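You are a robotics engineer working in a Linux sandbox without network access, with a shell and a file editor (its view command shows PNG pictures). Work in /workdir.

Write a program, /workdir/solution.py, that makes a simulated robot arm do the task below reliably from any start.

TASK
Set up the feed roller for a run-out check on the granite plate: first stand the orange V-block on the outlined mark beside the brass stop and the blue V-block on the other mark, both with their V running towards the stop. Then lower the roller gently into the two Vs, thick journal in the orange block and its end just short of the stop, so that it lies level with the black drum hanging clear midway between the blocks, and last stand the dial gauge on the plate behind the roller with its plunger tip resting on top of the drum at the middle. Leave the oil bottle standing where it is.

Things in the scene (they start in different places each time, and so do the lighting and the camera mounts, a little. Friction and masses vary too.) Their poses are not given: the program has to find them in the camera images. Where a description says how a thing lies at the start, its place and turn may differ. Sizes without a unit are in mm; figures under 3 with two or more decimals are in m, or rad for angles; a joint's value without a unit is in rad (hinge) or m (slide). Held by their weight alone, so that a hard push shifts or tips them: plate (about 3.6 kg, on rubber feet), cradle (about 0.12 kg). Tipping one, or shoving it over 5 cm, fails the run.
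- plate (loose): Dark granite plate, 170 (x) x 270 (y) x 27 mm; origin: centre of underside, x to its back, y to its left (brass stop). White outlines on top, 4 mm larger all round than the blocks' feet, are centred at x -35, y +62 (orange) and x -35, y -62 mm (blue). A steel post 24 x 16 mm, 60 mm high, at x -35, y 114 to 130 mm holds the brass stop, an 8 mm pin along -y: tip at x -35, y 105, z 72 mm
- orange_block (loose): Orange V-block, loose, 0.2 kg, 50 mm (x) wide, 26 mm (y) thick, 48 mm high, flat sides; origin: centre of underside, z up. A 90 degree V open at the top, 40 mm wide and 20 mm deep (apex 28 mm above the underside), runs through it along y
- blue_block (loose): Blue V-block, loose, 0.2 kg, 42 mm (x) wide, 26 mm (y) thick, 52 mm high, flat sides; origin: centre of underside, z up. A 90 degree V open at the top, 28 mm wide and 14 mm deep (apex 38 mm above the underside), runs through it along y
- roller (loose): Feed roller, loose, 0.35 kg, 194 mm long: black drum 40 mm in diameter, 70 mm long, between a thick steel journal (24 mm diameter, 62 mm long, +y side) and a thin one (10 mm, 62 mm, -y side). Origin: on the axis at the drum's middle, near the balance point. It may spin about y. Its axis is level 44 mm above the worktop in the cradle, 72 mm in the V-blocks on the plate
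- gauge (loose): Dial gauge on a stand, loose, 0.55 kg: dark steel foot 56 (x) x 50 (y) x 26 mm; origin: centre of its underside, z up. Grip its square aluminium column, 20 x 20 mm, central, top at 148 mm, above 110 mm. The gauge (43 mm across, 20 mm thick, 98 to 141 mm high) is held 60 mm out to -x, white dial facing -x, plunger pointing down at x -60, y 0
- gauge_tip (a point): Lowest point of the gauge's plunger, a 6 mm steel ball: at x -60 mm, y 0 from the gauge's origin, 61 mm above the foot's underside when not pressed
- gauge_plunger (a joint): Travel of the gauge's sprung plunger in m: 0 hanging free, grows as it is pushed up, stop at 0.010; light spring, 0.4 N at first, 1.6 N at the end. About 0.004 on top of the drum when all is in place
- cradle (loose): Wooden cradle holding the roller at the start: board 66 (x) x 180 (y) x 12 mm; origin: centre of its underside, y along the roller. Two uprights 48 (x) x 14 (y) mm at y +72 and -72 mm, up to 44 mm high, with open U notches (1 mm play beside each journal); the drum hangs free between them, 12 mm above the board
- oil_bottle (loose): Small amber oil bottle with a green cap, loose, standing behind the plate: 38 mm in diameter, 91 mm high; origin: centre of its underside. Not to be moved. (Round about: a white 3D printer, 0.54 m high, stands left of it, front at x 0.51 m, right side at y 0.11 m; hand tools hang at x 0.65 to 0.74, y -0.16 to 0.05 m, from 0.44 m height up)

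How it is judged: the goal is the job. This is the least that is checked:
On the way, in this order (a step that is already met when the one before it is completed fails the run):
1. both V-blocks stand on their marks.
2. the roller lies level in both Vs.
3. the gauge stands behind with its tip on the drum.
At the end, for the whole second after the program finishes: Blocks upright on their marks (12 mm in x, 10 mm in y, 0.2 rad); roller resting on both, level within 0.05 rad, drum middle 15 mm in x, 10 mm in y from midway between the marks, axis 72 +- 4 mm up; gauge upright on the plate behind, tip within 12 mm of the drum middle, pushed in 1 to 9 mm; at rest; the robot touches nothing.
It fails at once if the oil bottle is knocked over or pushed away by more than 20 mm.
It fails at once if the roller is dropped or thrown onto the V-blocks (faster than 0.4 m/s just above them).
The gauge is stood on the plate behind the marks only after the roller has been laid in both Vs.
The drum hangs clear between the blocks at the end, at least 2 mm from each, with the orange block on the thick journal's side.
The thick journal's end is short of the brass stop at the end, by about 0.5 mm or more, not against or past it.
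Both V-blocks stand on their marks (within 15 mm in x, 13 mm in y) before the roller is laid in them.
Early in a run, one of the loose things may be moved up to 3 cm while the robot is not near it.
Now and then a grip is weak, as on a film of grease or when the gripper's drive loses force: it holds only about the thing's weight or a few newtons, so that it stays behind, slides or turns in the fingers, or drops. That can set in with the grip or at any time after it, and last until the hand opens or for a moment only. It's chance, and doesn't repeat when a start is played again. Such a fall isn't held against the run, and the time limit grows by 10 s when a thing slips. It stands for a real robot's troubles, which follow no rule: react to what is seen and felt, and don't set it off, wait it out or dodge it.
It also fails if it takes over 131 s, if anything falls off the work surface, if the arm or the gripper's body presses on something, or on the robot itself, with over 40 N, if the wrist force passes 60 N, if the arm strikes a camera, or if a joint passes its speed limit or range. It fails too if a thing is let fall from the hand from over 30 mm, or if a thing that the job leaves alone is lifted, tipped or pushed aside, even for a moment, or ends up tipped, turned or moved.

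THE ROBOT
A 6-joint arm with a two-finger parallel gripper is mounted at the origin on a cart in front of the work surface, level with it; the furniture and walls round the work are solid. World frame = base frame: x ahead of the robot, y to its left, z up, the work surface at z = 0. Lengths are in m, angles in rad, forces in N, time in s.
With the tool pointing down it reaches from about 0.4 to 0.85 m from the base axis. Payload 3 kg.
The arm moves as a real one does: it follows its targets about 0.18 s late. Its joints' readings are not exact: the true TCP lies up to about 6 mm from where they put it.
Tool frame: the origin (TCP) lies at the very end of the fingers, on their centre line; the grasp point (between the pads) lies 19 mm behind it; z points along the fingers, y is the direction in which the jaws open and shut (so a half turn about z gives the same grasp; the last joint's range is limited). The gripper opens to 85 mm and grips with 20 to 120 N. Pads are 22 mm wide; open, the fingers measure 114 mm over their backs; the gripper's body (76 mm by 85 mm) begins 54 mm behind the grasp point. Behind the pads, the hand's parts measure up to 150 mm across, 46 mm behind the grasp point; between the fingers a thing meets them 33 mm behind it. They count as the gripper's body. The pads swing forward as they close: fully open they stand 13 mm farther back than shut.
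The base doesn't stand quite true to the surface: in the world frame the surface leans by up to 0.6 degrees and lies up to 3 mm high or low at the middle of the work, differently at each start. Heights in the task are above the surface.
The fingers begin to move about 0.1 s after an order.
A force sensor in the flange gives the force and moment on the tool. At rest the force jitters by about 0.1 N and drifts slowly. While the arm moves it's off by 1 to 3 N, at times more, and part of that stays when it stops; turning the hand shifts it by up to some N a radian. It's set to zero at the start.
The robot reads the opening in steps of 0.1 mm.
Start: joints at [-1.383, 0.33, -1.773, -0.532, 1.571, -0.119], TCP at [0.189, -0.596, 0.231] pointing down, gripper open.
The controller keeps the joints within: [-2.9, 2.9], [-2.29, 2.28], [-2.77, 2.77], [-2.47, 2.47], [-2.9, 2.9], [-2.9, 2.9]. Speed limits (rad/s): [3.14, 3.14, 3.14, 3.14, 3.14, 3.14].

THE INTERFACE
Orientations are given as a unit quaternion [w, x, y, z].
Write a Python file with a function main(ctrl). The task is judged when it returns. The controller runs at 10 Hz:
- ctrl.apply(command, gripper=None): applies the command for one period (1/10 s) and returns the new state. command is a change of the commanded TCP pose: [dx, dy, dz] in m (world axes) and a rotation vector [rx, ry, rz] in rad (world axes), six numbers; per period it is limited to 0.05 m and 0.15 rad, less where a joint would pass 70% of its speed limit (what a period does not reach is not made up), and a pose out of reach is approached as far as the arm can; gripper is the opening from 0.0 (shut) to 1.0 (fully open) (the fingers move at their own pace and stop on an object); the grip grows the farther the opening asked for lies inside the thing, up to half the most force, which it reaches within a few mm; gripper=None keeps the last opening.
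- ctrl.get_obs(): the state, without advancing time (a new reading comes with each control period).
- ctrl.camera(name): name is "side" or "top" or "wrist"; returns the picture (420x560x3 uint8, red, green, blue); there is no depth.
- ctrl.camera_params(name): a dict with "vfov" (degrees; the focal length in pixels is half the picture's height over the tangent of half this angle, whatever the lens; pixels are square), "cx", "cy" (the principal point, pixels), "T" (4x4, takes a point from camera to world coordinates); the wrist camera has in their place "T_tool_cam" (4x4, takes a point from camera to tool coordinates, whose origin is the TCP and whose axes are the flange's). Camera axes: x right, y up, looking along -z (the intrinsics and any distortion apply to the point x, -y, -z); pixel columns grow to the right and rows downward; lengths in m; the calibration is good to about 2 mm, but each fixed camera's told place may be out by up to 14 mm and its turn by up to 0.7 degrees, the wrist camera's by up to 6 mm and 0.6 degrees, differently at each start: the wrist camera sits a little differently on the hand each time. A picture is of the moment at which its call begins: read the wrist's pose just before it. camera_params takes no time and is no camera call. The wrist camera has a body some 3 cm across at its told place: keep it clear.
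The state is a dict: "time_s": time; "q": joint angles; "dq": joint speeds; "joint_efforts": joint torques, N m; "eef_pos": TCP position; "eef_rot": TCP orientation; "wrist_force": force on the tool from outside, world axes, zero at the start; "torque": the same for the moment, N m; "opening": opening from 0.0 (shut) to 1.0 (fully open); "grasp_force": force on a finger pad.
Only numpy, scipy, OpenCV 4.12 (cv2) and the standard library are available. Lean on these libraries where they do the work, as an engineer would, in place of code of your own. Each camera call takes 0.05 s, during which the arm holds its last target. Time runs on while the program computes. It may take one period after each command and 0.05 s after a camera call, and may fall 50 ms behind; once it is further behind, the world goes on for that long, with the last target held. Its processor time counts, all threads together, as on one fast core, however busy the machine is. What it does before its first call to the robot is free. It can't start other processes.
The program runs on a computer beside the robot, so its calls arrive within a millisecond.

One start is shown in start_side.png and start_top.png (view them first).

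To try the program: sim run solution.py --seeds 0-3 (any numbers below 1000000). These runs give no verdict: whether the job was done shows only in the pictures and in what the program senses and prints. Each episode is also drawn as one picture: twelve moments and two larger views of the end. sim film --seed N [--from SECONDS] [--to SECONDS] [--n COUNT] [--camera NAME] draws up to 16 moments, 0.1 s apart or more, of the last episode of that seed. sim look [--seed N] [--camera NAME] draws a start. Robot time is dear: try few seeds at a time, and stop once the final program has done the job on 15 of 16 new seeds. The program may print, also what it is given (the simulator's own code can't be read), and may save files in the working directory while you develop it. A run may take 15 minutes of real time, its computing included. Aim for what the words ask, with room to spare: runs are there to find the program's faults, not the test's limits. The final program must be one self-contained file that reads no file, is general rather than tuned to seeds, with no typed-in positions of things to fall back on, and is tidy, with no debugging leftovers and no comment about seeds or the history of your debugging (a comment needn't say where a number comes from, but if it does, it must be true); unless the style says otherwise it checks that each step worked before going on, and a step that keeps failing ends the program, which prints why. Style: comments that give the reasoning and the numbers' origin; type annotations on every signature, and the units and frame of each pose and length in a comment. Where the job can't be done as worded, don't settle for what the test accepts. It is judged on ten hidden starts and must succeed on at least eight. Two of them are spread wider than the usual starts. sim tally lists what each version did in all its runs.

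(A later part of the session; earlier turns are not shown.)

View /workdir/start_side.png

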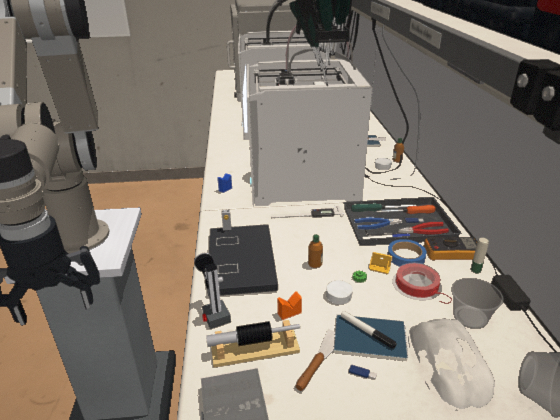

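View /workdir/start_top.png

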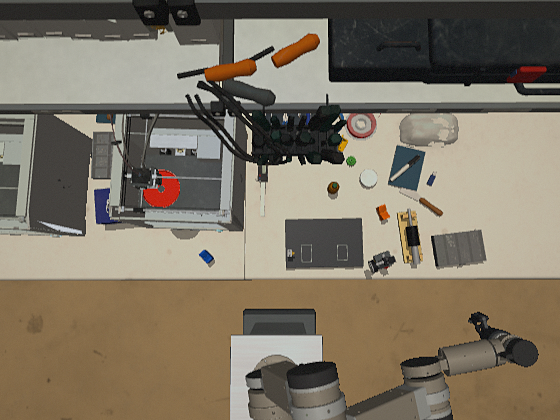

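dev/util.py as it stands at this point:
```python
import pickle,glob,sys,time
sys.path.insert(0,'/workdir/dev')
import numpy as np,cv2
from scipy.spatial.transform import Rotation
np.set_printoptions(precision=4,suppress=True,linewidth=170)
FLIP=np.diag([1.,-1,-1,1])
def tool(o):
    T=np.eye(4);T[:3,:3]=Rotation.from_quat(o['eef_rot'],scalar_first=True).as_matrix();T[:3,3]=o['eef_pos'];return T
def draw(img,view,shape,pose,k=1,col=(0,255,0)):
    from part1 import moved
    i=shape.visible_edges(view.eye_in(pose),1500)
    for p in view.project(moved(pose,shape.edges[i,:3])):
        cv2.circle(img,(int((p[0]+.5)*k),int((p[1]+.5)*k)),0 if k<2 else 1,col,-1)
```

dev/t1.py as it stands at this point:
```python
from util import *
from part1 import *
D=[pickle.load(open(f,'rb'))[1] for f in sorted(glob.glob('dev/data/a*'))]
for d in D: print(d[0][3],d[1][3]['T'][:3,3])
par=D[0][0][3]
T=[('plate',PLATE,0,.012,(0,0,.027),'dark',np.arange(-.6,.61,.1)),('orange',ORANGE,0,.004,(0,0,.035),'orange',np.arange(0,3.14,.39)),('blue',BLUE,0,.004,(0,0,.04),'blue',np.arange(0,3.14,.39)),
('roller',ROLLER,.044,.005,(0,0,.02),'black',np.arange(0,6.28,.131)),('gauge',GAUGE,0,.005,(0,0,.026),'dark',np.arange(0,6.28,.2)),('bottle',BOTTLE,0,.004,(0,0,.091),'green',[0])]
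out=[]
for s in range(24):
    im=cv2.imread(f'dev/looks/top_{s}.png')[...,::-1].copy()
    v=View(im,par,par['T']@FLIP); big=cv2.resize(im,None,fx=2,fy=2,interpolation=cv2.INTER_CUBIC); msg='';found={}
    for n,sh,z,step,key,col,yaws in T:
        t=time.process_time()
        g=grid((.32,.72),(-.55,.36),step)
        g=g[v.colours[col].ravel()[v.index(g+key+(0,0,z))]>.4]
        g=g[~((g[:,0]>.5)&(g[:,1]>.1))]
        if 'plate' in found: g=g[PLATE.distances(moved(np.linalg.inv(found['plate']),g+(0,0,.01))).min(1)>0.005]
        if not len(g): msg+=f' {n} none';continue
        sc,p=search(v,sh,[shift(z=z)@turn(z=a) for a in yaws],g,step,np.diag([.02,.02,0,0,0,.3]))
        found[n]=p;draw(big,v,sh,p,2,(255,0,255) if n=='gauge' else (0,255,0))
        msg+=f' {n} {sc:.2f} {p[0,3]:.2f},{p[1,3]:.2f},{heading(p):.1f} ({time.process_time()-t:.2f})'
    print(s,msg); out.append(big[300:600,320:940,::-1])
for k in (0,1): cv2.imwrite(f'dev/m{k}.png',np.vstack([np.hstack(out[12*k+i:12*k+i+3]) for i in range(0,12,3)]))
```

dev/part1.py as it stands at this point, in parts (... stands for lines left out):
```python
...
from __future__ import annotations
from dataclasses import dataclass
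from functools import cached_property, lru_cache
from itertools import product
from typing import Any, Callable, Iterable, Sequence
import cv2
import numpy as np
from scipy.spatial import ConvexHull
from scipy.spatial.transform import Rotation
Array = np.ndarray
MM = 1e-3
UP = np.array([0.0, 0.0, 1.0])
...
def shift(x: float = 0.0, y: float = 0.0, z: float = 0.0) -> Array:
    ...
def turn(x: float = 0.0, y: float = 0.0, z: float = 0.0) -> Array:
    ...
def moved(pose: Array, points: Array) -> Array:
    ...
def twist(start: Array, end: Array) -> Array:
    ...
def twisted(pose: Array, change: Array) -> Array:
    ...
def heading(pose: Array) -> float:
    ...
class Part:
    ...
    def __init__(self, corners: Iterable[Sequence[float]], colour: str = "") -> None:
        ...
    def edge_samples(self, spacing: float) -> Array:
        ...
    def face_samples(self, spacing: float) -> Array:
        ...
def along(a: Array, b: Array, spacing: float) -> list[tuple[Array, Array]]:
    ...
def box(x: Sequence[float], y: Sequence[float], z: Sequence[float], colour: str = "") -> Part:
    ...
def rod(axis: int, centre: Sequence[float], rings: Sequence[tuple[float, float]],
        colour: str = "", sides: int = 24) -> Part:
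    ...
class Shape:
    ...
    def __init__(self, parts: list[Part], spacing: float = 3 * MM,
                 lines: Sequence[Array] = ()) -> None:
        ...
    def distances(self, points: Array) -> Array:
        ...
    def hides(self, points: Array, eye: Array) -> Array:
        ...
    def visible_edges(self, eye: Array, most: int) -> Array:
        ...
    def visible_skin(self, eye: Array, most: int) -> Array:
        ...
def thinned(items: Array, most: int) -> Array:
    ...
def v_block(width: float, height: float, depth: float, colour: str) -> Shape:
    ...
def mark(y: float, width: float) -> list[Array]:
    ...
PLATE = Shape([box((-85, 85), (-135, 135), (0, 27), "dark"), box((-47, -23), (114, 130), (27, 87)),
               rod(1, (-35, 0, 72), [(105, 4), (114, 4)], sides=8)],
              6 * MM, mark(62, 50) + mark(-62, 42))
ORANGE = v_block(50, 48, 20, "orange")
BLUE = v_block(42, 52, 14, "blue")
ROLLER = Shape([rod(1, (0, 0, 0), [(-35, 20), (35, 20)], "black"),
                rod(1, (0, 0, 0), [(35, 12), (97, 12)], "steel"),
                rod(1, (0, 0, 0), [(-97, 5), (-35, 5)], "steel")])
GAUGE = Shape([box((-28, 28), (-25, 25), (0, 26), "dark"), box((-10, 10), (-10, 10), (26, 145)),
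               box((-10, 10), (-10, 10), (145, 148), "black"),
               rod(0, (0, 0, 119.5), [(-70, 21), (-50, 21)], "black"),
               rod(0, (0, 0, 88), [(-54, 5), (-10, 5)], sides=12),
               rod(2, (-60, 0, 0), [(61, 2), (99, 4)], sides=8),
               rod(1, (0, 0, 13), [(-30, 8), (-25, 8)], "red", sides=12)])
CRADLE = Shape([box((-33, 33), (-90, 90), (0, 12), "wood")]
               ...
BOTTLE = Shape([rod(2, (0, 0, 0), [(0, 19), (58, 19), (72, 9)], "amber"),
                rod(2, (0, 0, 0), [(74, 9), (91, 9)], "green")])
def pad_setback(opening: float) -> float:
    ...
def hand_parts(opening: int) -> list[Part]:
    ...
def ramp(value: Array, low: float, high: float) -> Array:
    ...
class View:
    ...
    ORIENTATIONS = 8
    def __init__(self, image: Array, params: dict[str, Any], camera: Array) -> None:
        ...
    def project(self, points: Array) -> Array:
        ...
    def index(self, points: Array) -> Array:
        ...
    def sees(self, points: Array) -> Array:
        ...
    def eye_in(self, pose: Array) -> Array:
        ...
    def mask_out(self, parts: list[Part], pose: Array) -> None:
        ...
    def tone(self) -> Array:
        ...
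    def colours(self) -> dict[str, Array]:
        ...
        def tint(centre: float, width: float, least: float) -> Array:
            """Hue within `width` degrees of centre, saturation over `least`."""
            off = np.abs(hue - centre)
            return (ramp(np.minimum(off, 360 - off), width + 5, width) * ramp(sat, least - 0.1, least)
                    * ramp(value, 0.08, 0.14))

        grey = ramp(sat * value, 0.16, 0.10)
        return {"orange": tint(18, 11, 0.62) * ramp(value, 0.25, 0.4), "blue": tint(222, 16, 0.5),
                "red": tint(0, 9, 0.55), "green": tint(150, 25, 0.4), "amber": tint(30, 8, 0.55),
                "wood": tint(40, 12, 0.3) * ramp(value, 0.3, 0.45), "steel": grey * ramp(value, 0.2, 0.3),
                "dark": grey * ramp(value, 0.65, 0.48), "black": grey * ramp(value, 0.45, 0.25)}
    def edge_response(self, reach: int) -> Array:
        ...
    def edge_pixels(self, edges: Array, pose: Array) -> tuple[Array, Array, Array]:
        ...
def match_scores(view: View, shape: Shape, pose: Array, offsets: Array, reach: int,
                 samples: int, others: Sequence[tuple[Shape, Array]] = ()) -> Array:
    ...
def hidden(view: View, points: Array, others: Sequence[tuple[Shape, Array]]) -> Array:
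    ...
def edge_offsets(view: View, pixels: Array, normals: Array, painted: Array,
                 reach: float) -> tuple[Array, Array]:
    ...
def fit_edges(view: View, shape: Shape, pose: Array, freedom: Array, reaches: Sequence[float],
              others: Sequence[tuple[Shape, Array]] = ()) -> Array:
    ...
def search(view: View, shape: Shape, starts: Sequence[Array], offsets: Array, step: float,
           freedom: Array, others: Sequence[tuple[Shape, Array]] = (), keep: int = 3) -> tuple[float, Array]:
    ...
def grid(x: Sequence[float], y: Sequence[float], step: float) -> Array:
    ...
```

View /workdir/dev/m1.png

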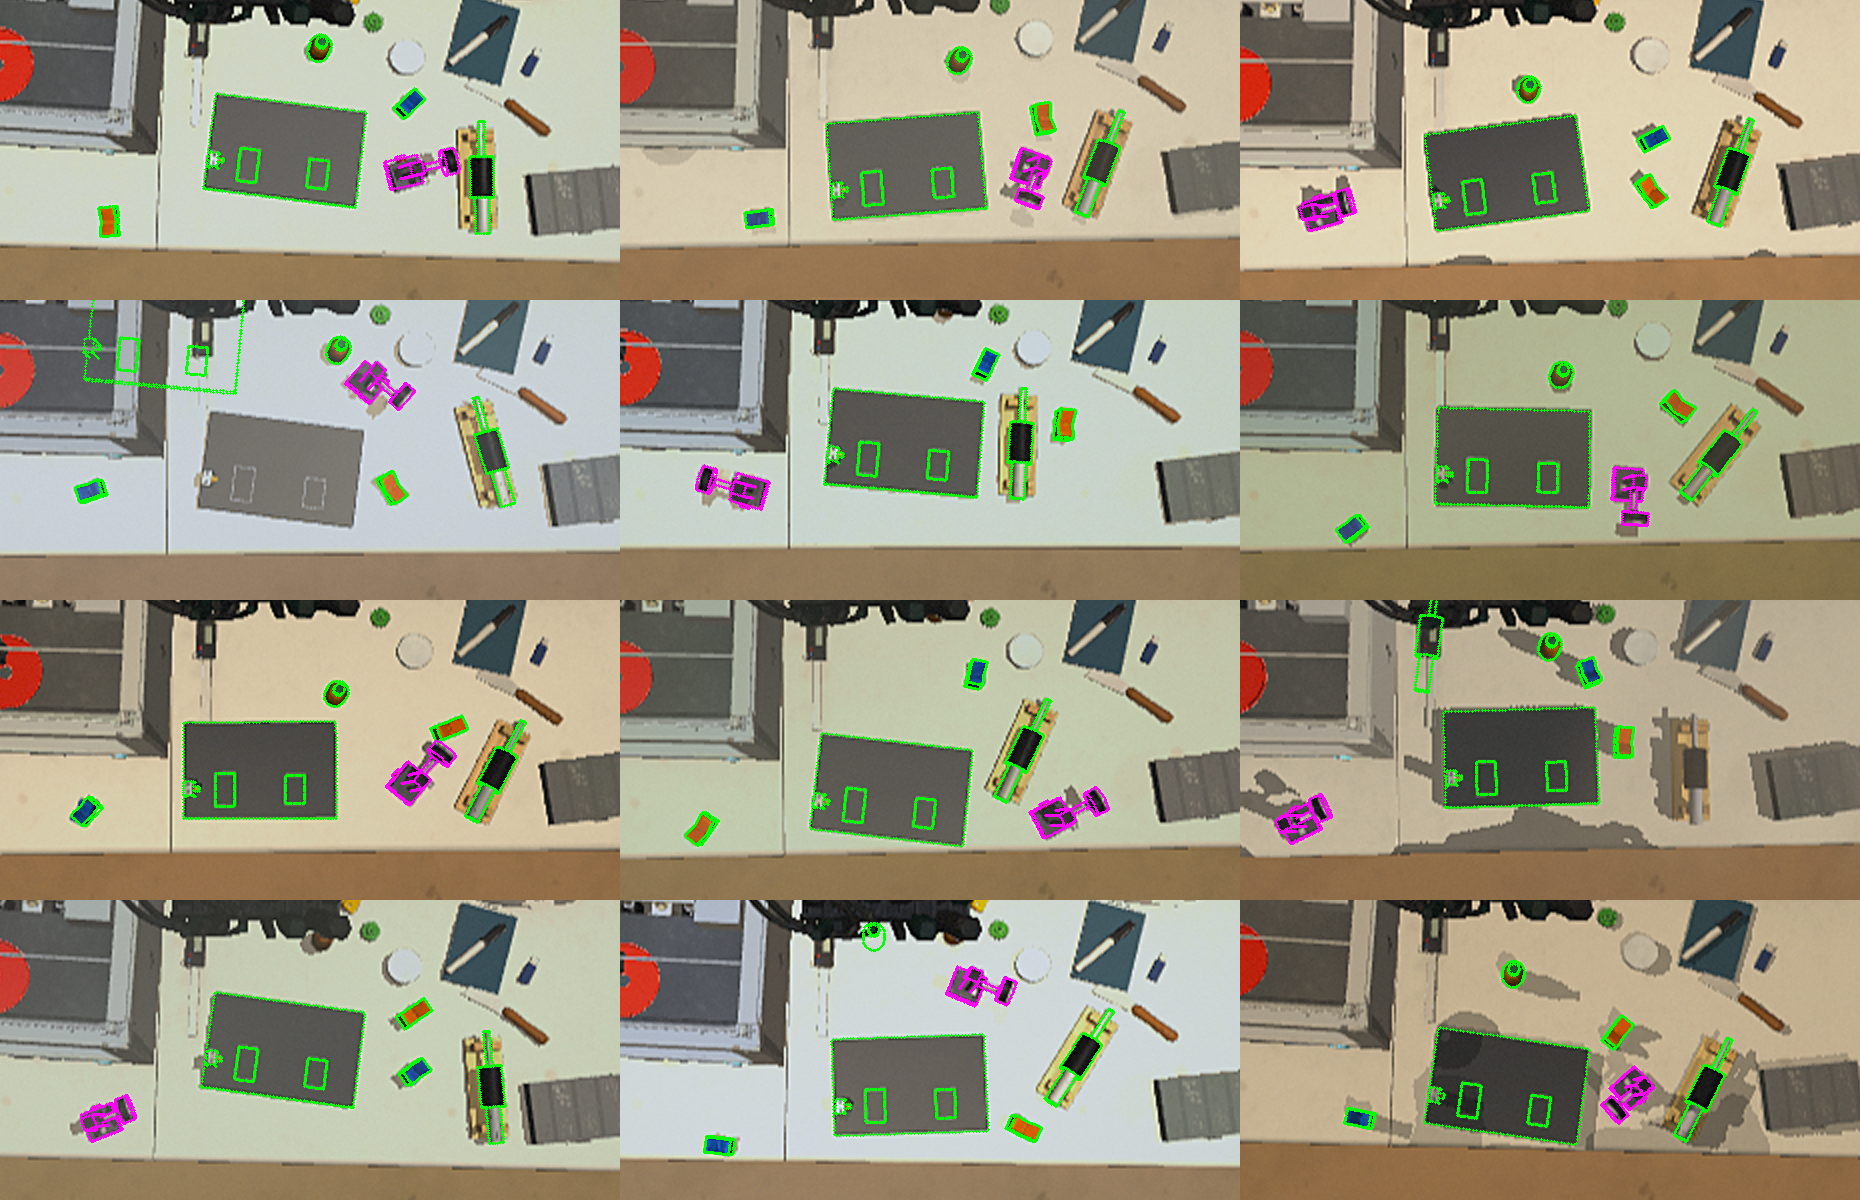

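```bash
cd /workdir; sed -i 's/"dark": grey \* ramp(value, 0.65, 0.48), "black": grey \* ramp(value, 0.45, 0.25)/"dark": grey * ramp(value, 0.85, 0.5), "black": grey * ramp(value, 0.7, 0.3)/' dev/part1.py
cat > dev/t2.py <<'E'
from util import *
from part1 import *
from scipy.optimize import least_squares
D=[pickle.load(open(f,'rb'))[1] for f in sorted(glob.glob('dev/data/a*'))]
outs=[]
for d in D:
    v=View(d[0][2],d[0][3],d[0][3]['T']@FLIP)
    sc,P=search(v,PLATE,[turn(z=a) for a in np.arange(-.6,.61,.1)],grid((.35,.6),(-.3,.1),.012),.012,np.diag([.02,.02,0,0,0,.3]))
    print('top',sc,P[:3,3],heading(P))
    W=[s for s in d if s[0]=='wrist']; par=W[0][3]; X=par['T_tool_cam']@FLIP; obs=[]
    for k in (4,5,6,8):
        s=W[k];v=View(s[2],par,tool(s[1])@X); v.mask_out(hand_parts(round(85*s[1]['opening'])),tool(s[1]))
        t=time.process_time()
        sc,p=search(v,PLATE,[P@turn(z=a) for a in (-.05,0,.05)],grid((-.04,.04),(-.04,.04),.005),.005,np.diag([.02,.02,.01,.02,.02,.3]))
        print(k,round(sc,2),p[:3,3],twist(np.eye(4),p)[3:],round(time.process_time()-t,2))
        obs.append((tool(s[1]),np.linalg.inv(v.camera)@p))
    def res(x):
        return np.r_[np.concatenate([twist(twisted(p,x[6:]),T@twisted(X,x[:6])@C)/np.r_[[.0005]*3,[.004]*3] for T,C in obs]),x[:6]/np.r_[[.005]*3,[.008]*3]]
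    r=least_squares(res,np.zeros(12)); print('handeye',r.x[:6],'plate',twisted(p,r.x[6:])[:3,3],'res',np.abs(r.fun).max())
    X2=twisted(X,r.x[:6])
    s=W[0];v=View(s[2],par,X2)
    big=cv2.resize((255*(s[2]/255)**.6).astype(np.uint8),None,fx=4,fy=4,interpolation=cv2.INTER_CUBIC)
    PADS=Shape([box((-11,11),(s_*42.5,s_*49),(-13,-50)) for s_ in(-1,1)],2*MM)
    draw(big,v,PADS,np.eye(4),4)
    outs.append(big[1060:1600,100:1900,::-1])
cv2.imwrite('dev/z.png',np.vstack(outs))
E
OMP_NUM_THREADS=1 python3 dev/t2.py
```

View /workdir/dev/z.png

```text
top 0.8344880552967175 [ 0.4783 -0.1514  0.    ] 0.024673578715459946
4 0.77 [ 0.4832 -0.1387  0.001 ] [ 0.007 -0.006  0.036] 0.04
5 0.93 [ 0.4847 -0.137   0.0014] [ 0.0045 -0.0053  0.0358] 0.04
6 0.79 [ 0.4828 -0.1359  0.0013] [-0.0105  0.001   0.0343] 0.04
8 0.87 [ 0.4837 -0.138   0.0016] [-0.0086  0.0037  0.0367] 0.05
handeye [-0.0036 -0.0003  0.0034 -0.0026  0.0062  0.0044] plate [ 0.4832 -0.1373 -0.0027] res 1.7375742177002196
top 0.9453171209820568 [ 0.4447 -0.0613  0.    ] 0.13291301790863283
4 0.64 [ 0.4624 -0.0791  0.0025] [-0.0017  0.0025  0.1482] 0.04
5 0.81 [ 0.4575 -0.0769  0.0047] [-0.0008  0.0042  0.148 ] 0.04
6 0.72 [ 0.4545 -0.0818  0.0037] [0.0069 0.0021 0.1484] 0.03
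8 0.89 [ 0.4559 -0.0782  0.0035] [-0.0105  0.0119  0.148 ] 0.04
handeye [ 0.0016  0.0038  0.0023 -0.0008 -0.0011  0.0035] plate [ 0.4588 -0.0805  0.0013] res 2.3159322719337703
top 0.9405264265669622 [ 0.4871 -0.0659  0.    ] -0.12707544435252832
4 0.62 [ 0.4768 -0.0657 -0.0008] [ 0.0051 -0.0077 -0.115 ] 0.04
5 0.86 [ 0.4766 -0.0717  0.0007] [-0.0036 -0.0001 -0.115 ] 0.04
6 0.67 [ 0.4814 -0.0724 -0.0013] [ 0.0034 -0.013  -0.1168] 0.04
8 0.92 [ 0.477  -0.0725 -0.0012] [-0.0036  0.004  -0.1182] 0.04
handeye [ 0.0017 -0.0019 -0.0004  0.0021  0.004  -0.0026] plate [ 0.479  -0.0692 -0.0001] res 2.11712634642772
```

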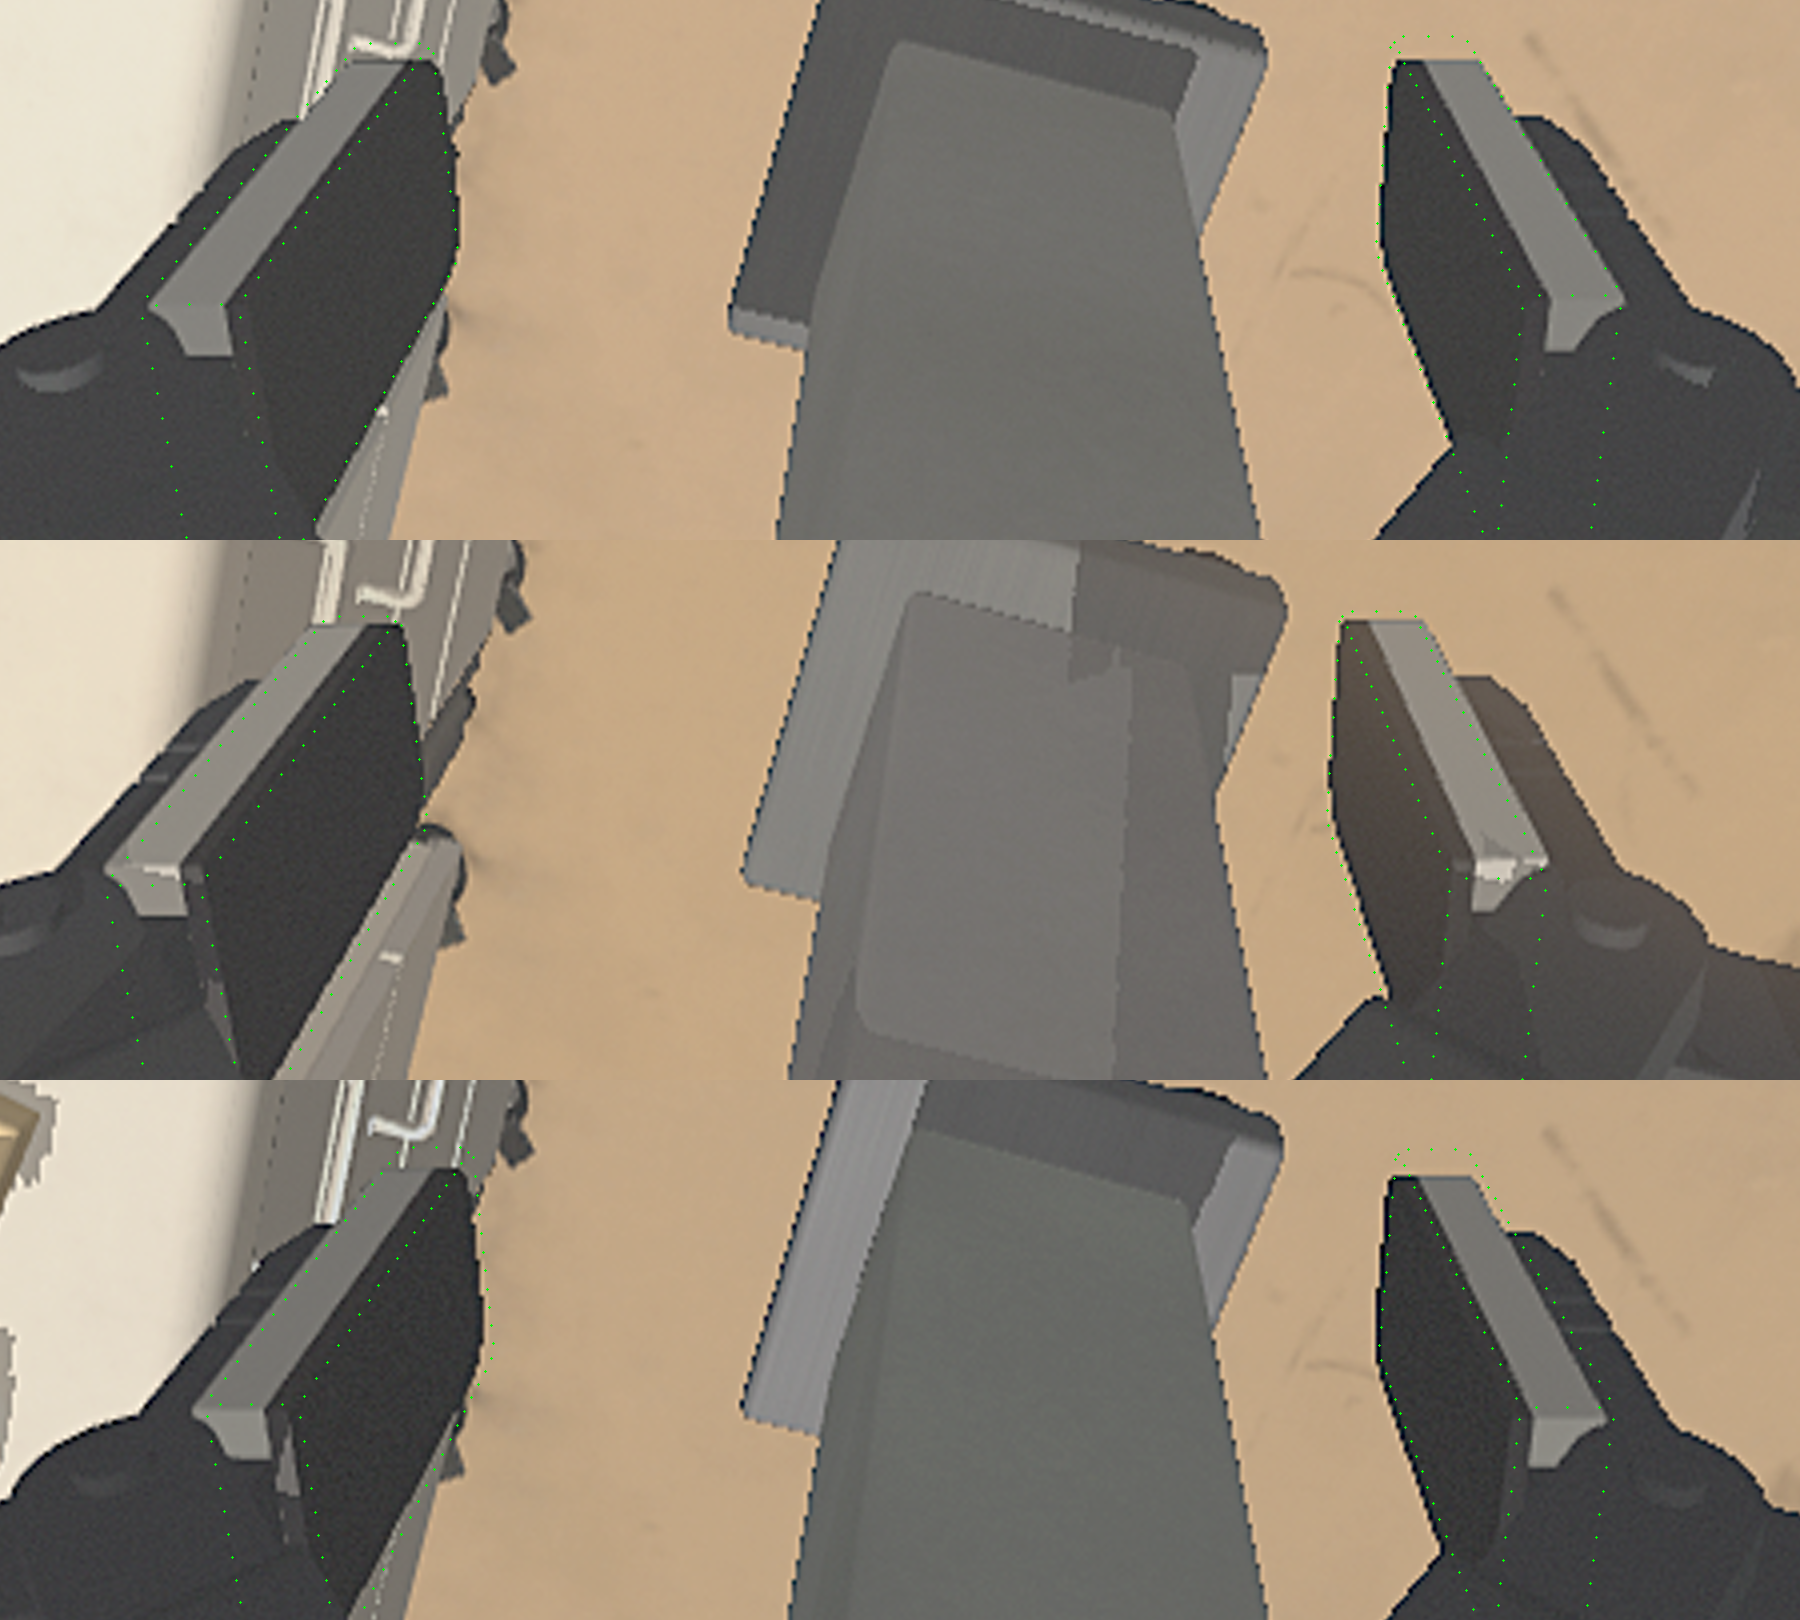

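```bash
cd /workdir; cat > dev/t3.py <<'E'
from util import *
from part1 import *
D=[pickle.load(open(f,'rb'))[1] for f in sorted(glob.glob('dev/data/a*'))]
PADS=Shape([box((-11,11),(s_*a,s_*b),(-13.3,-50.5),c) for s_ in(-1,1) for a,b,c in((42.5,44.2,'black'),(44.5,49.2,''))],1.5*MM)
T=[('plate',PLATE,0,.012,(0,0,.027),'dark',np.arange(-.6,.61,.1)),('orange',ORANGE,0,.004,(0,0,.035),'orange',np.arange(0,3.14,.39)),('blue',BLUE,0,.004,(0,0,.04),'blue',np.arange(0,3.14,.39)),
('roller',ROLLER,.044,.005,(0,0,.02),'black',np.arange(0,6.28,.131)),('gauge',GAUGE,0,.005,(0,0,.026),'dark',np.arange(0,6.28,.2)),('bottle',BOTTLE,0,.004,(0,0,.091),'green',[0])]
for di,d in enumerate(D):
    W=[s for s in d if s[0]=='wrist']; par=W[0][3]; X=par['T_tool_cam']@FLIP
    for k in (5,4,2,1,0):
        v=View(W[k][2],par,X)
        sc,p=search(v,PADS,[shift(z=z) for z in (-.005,0,.005)],grid((-.009,.009),(-.009,.009),.001),.001,np.diag([.004]*3+[.003,.003,.006]))
        X2=np.linalg.inv(p)@X; print('pads',k,round(sc,2),twist(X,X2))
    v=View(d[0][2],d[0][3],d[0][3]['T']@FLIP);found={}
    for n,sh,z,step,key,col,yaws in T:
        g=grid((.32,.72),(-.55,.36),step)
        g=g[v.colours[col].ravel()[v.index(g+key+(0,0,z))]>.4]
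        g=g[~((g[:,0]>.5)&(g[:,1]>.1))]
        if 'plate' in found: g=g[PLATE.distances(moved(np.linalg.inv(found['plate']),g+(0,0,.01))).min(1)>0.005]
        sc,p=search(v,sh,[shift(z=z)@turn(z=a) for a in yaws],g,step,np.diag([.02,.02,0,0,0,.3]))
        found[n]=(p)
    found['cradle']=shift(z=-.044)@found['roller']
    SH={t[0]:t[1] for t in T};SH['cradle']=CRADLE
    views=[];big=[]
    for s in W:
        v=View(s[2],par,tool(s[1])@X2); v.mask_out(hand_parts(round(85*s[1]['opening'])),tool(s[1]));views.append(v)
        b=s[2].copy();b[v.free==0]//=2;b[v.free==0,2]+=40;big.append(b)
    for n,sh in SH.items():
        for k,v in enumerate(views):
            if v.sees(moved(found[n],sh.skin[:,:3])).mean()<.6: continue
            t=time.process_time()
            oth=[(SH[m],found[m]) for m in SH if m!=n and {m,n}=={'roller','cradle'} and m=='roller']
            sc,p=search(v,sh,[found[n]@turn(z=a) for a in (np.arange(-.3,.31,.1) if n!='bottle' else [0])],grid((-.045,.045),(-.045,.045),.003),.003,np.diag([.02,.02,.003,.005,.005,.3]),oth)
            print(' ',n,k,round(sc,2),p[:3,3],round(heading(p),3),round(time.process_time()-t,2)); draw(big[k],v,sh,p)
    ims=[b[...,::-1] for b in big]
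    cv2.imwrite(f'dev/w{di}.png',np.vstack([np.hstack(ims[k:k+3]) for k in (0,3,6)]))
E
OMP_NUM_THREADS=1 python3 dev/t3.py
```

View /workdir/dev/w1.png

```text
pads 5 0.7 [-0.0023 -0.0007  0.003  -0.0006  0.0001  0.0007]
pads 4 0.7 [-0.0023 -0.0008  0.0028 -0.0006  0.0002  0.    ]
pads 2 0.7 [-0.0023 -0.0007  0.0028 -0.0006  0.0002  0.0004]
pads 1 0.69 [-0.0023 -0.0007  0.0028 -0.0007  0.0001  0.0007]
pads 0 0.71 [-0.0023 -0.0007  0.0026 -0.0006  0.0001  0.0007]
  plate 4 0.76 [ 0.4837 -0.1365 -0.0016] 0.035 0.07
  plate 5 0.92 [ 0.4824 -0.1365 -0.0012] 0.035 0.08
  plate 6 0.79 [ 0.4823 -0.138  -0.0011] 0.034 0.08
  plate 8 0.86 [ 0.4823 -0.1372 -0.0017] 0.036 0.08
  orange 1 0.56 [ 0.6255 -0.2867 -0.0003] 1.968 0.07
  orange 2 0.91 [ 0.6244 -0.286  -0.0021] 1.952 0.07
  orange 3 0.9 [ 0.6067 -0.2858 -0.0018] 1.98 0.08
  blue 1 0.94 [ 0.5576 -0.3902 -0.0018] 0.952 0.06
  blue 2 0.92 [ 0.5578 -0.3913 -0.0002] 0.926 0.06
  blue 3 0.89 [ 0.5598 -0.3906 -0.0032] 0.95 0.06
  roller 1 0.84 [ 0.493  -0.4593  0.0412] 1.067 0.06
  roller 2 0.85 [ 0.4932 -0.4599  0.0422] 1.061 0.06
  gauge 7 0.74 [ 0.4163  0.1965 -0.0001] 1.66 0.09
  gauge 8 0.63 [0.4145 0.1947 0.    ] 1.644 0.05
  bottle 6 0.54 [ 0.7084 -0.2115  0.0007] -0.026 0.01
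  cradle 1 0.44 [ 0.5024 -0.4645 -0.0003] 1.067 0.06
  cradle 2 0.67 [ 0.4936 -0.4599 -0.0015] 1.064 0.06
pads 5 0.74 [ 0.0005  0.0035  0.0014 -0.0001  0.0001 -0.0003]
pads 4 0.72 [ 0.0005  0.0035  0.0013 -0.0003  0.0002  0.0006]
pads 2 0.72 [ 0.0005  0.0035  0.0014 -0.0002  0.0001 -0.0001]
pads 1 0.72 [ 0.0005  0.0035  0.0013 -0.0004  0.0001  0.0005]
pads 0 0.74 [ 0.0005  0.0036  0.0013 -0.0004  0.0002  0.0011]
  plate 5 0.83 [ 0.4581 -0.0804  0.0033] 0.147 0.08
  plate 8 0.9 [ 0.4583 -0.0809  0.002 ] 0.146 0.07
  orange 7 0.66 [0.4025 0.1358 0.0012] -2.853 0.07
  orange 8 0.94 [ 0.399   0.1358 -0.0003] -2.879 0.06
  blue 2 0.89 [ 0.6198 -0.2444 -0.0013] 2.315 0.07
  blue 3 0.91 [ 0.6223 -0.2439 -0.0006] 2.321 0.07
  blue 4 0.9 [ 0.6248 -0.2448 -0.0013] 2.331 0.07
  blue 5 0.44 [ 0.614  -0.237  -0.0004] 2.25 0.05
  blue 6 0.52 [ 0.6371 -0.2627  0.    ] 2.3 0.06
  blue 8 0.31 [ 0.6241 -0.2465 -0.0001] 2.356 0.05
  roller 1 0.85 [ 0.5097 -0.4449  0.0462] 1.614 0.08
  roller 2 0.82 [ 0.5104 -0.4458  0.0461] 1.617 0.07
  roller 3 0.69 [ 0.5116 -0.4452  0.0465] 1.615 0.06
  gauge 1 0.81 [ 0.4643 -0.3251 -0.0022] 1.384 0.06
  gauge 3 0.72 [ 0.4664 -0.3265  0.0016] 1.384 0.06
  gauge 5 0.61 [ 0.4656 -0.3297 -0.0012] 1.377 0.06
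  bottle 4 0.57 [ 0.6695 -0.1877  0.0008] 0.155 0.01
  bottle 6 0.18 [ 0.6684 -0.1917  0.0006] -0.015 0.01
  cradle 1 0.43 [ 0.509  -0.4454  0.0014] 1.619 0.06
  cradle 2 0.49 [ 0.5106 -0.4446  0.    ] 1.613 0.06
  cradle 3 0.37 [ 0.5119 -0.4434  0.0012] 1.607 0.06
pads 5 0.73 [ 0.0026 -0.0013 -0.0005  0.0013 -0.     -0.0036]
pads 4 0.72 [ 0.0026 -0.0013 -0.0005  0.0013 -0.     -0.0034]
pads 2 0.71 [ 0.0026 -0.0013 -0.0005  0.0013 -0.     -0.0035]
pads 1 0.72 [ 0.0026 -0.0013 -0.0005  0.0013 -0.     -0.0033]
pads 0 0.74 [ 0.0026 -0.0012 -0.0005  0.0012  0.     -0.0031]
  plate 5 0.88 [ 0.4789 -0.0702  0.0011] -0.112 0.07
  plate 6 0.67 [ 0.4797 -0.0698 -0.001 ] -0.114 0.07
  plate 8 0.92 [ 0.4789 -0.0705  0.0004] -0.115 0.08
  orange 1 0.93 [ 0.4187 -0.3009 -0.002 ] 0.152 0.07
  orange 2 0.72 [ 0.4193 -0.3012 -0.0014] 0.113 0.07
  orange 3 0.92 [ 0.4187 -0.2992 -0.0028] 0.142 0.07
  orange 5 0.91 [ 0.4196 -0.3017 -0.0022] 0.151 0.06
  blue 1 0.91 [ 0.5342 -0.254  -0.0015] 3.127 0.06
  blue 2 0.9 [ 0.5349 -0.2535 -0.0026] -3.114 0.06
  blue 3 0.71 [ 0.5344 -0.2531  0.0006] 3.135 0.06
  blue 4 0.94 [ 0.5364 -0.2529 -0.0014] -3.121 0.07
  blue 5 0.95 [ 0.5371 -0.2543 -0.0008] -3.137 0.06
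  roller 1 0.93 [ 0.4883 -0.3991  0.0421] 1.369 0.07
  roller 2 0.85 [ 0.4896 -0.3994  0.0428] 1.367 0.07
  roller 3 0.96 [ 0.4889 -0.3982  0.043 ] 1.367 0.07
  gauge 7 0.83 [0.3986 0.1796 0.0025] 3.025 0.08
  gauge 8 0.68 [ 0.397   0.1791 -0.0022] 3.036 0.06
  bottle 4 0.79 [ 0.6382 -0.1861 -0.0003] -0.124 0.01
  bottle 6 0.83 [ 0.6399 -0.189   0.0004] -0.087 0.01
  bottle 8 0.64 [ 0.64   -0.1895  0.0014] 0.038 0.01
  cradle 1 0.78 [ 0.4883 -0.3997 -0.0004] 1.368 0.07
  cradle 2 0.77 [ 0.4905 -0.3989  0.0005] 1.369 0.07
  cradle 3 0.75 [ 0.4889 -0.3982  0.    ] 1.367 0.07
```

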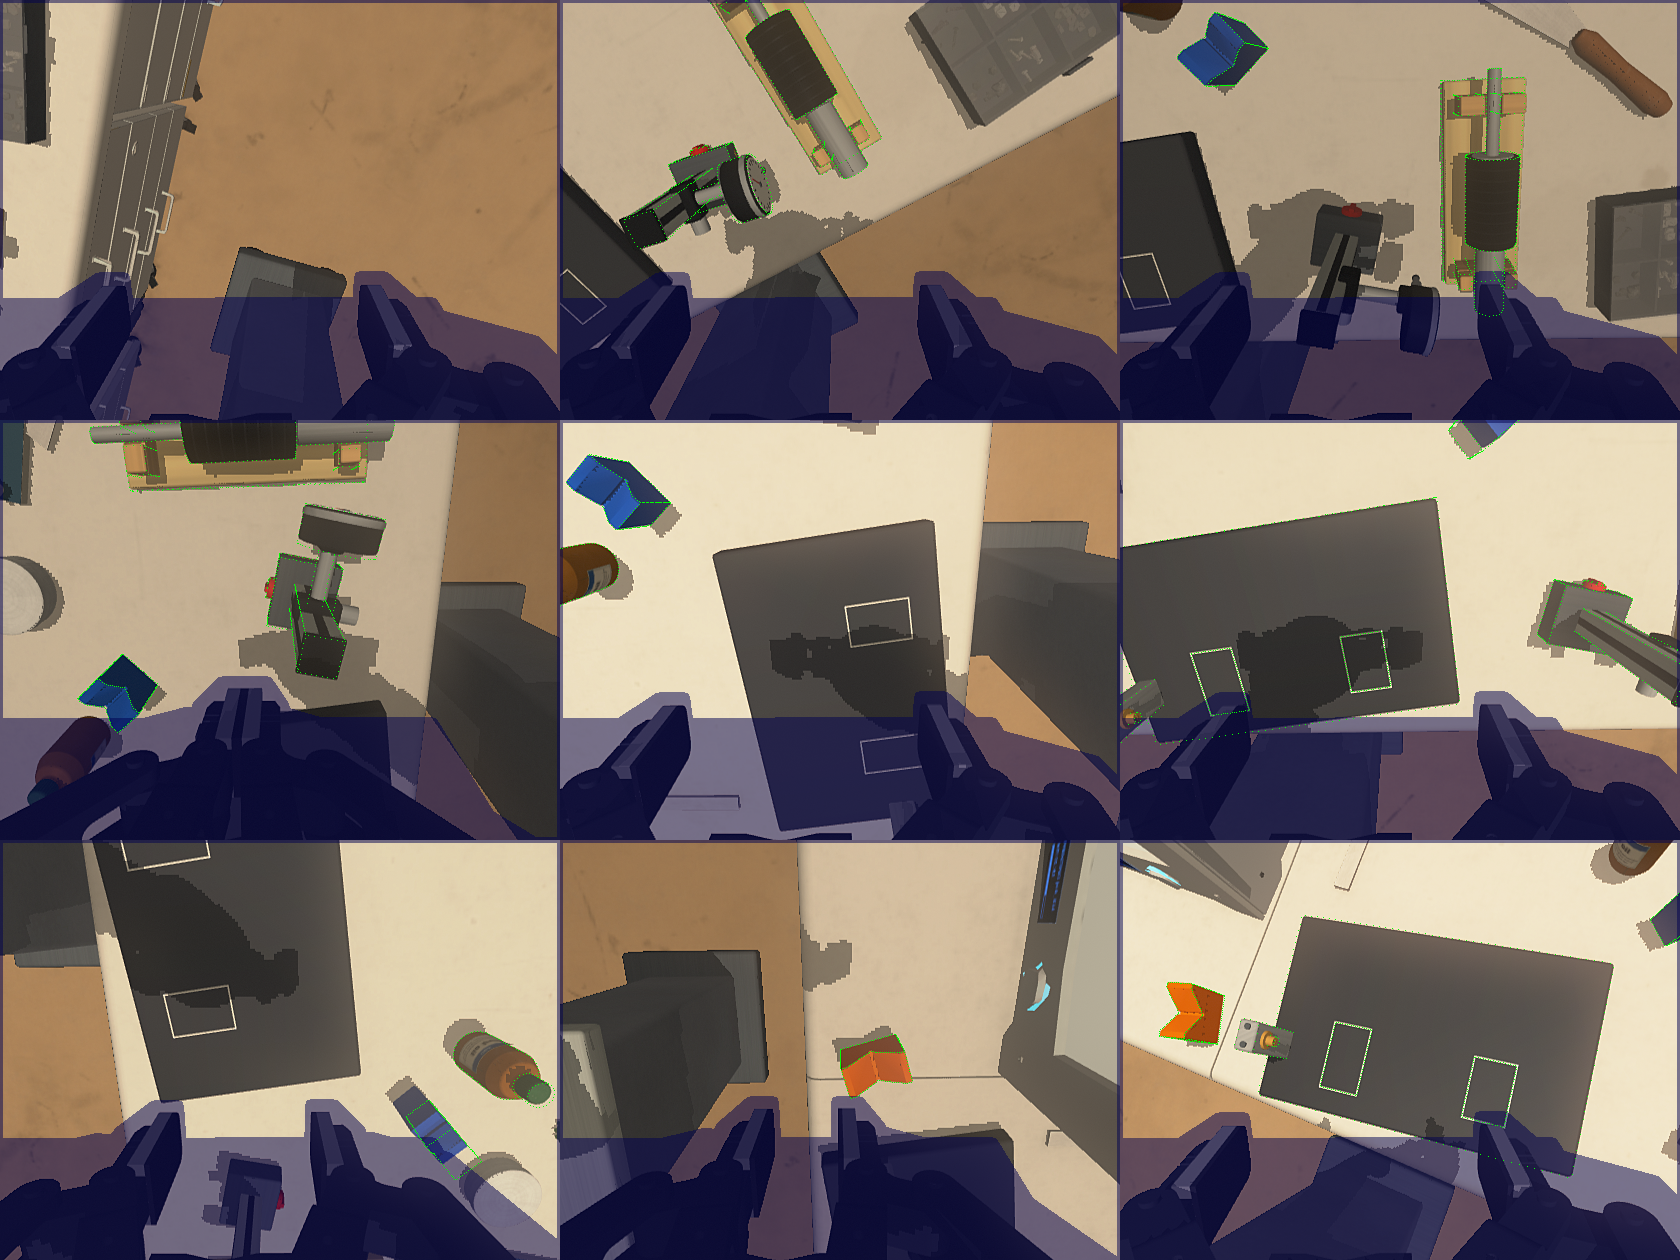

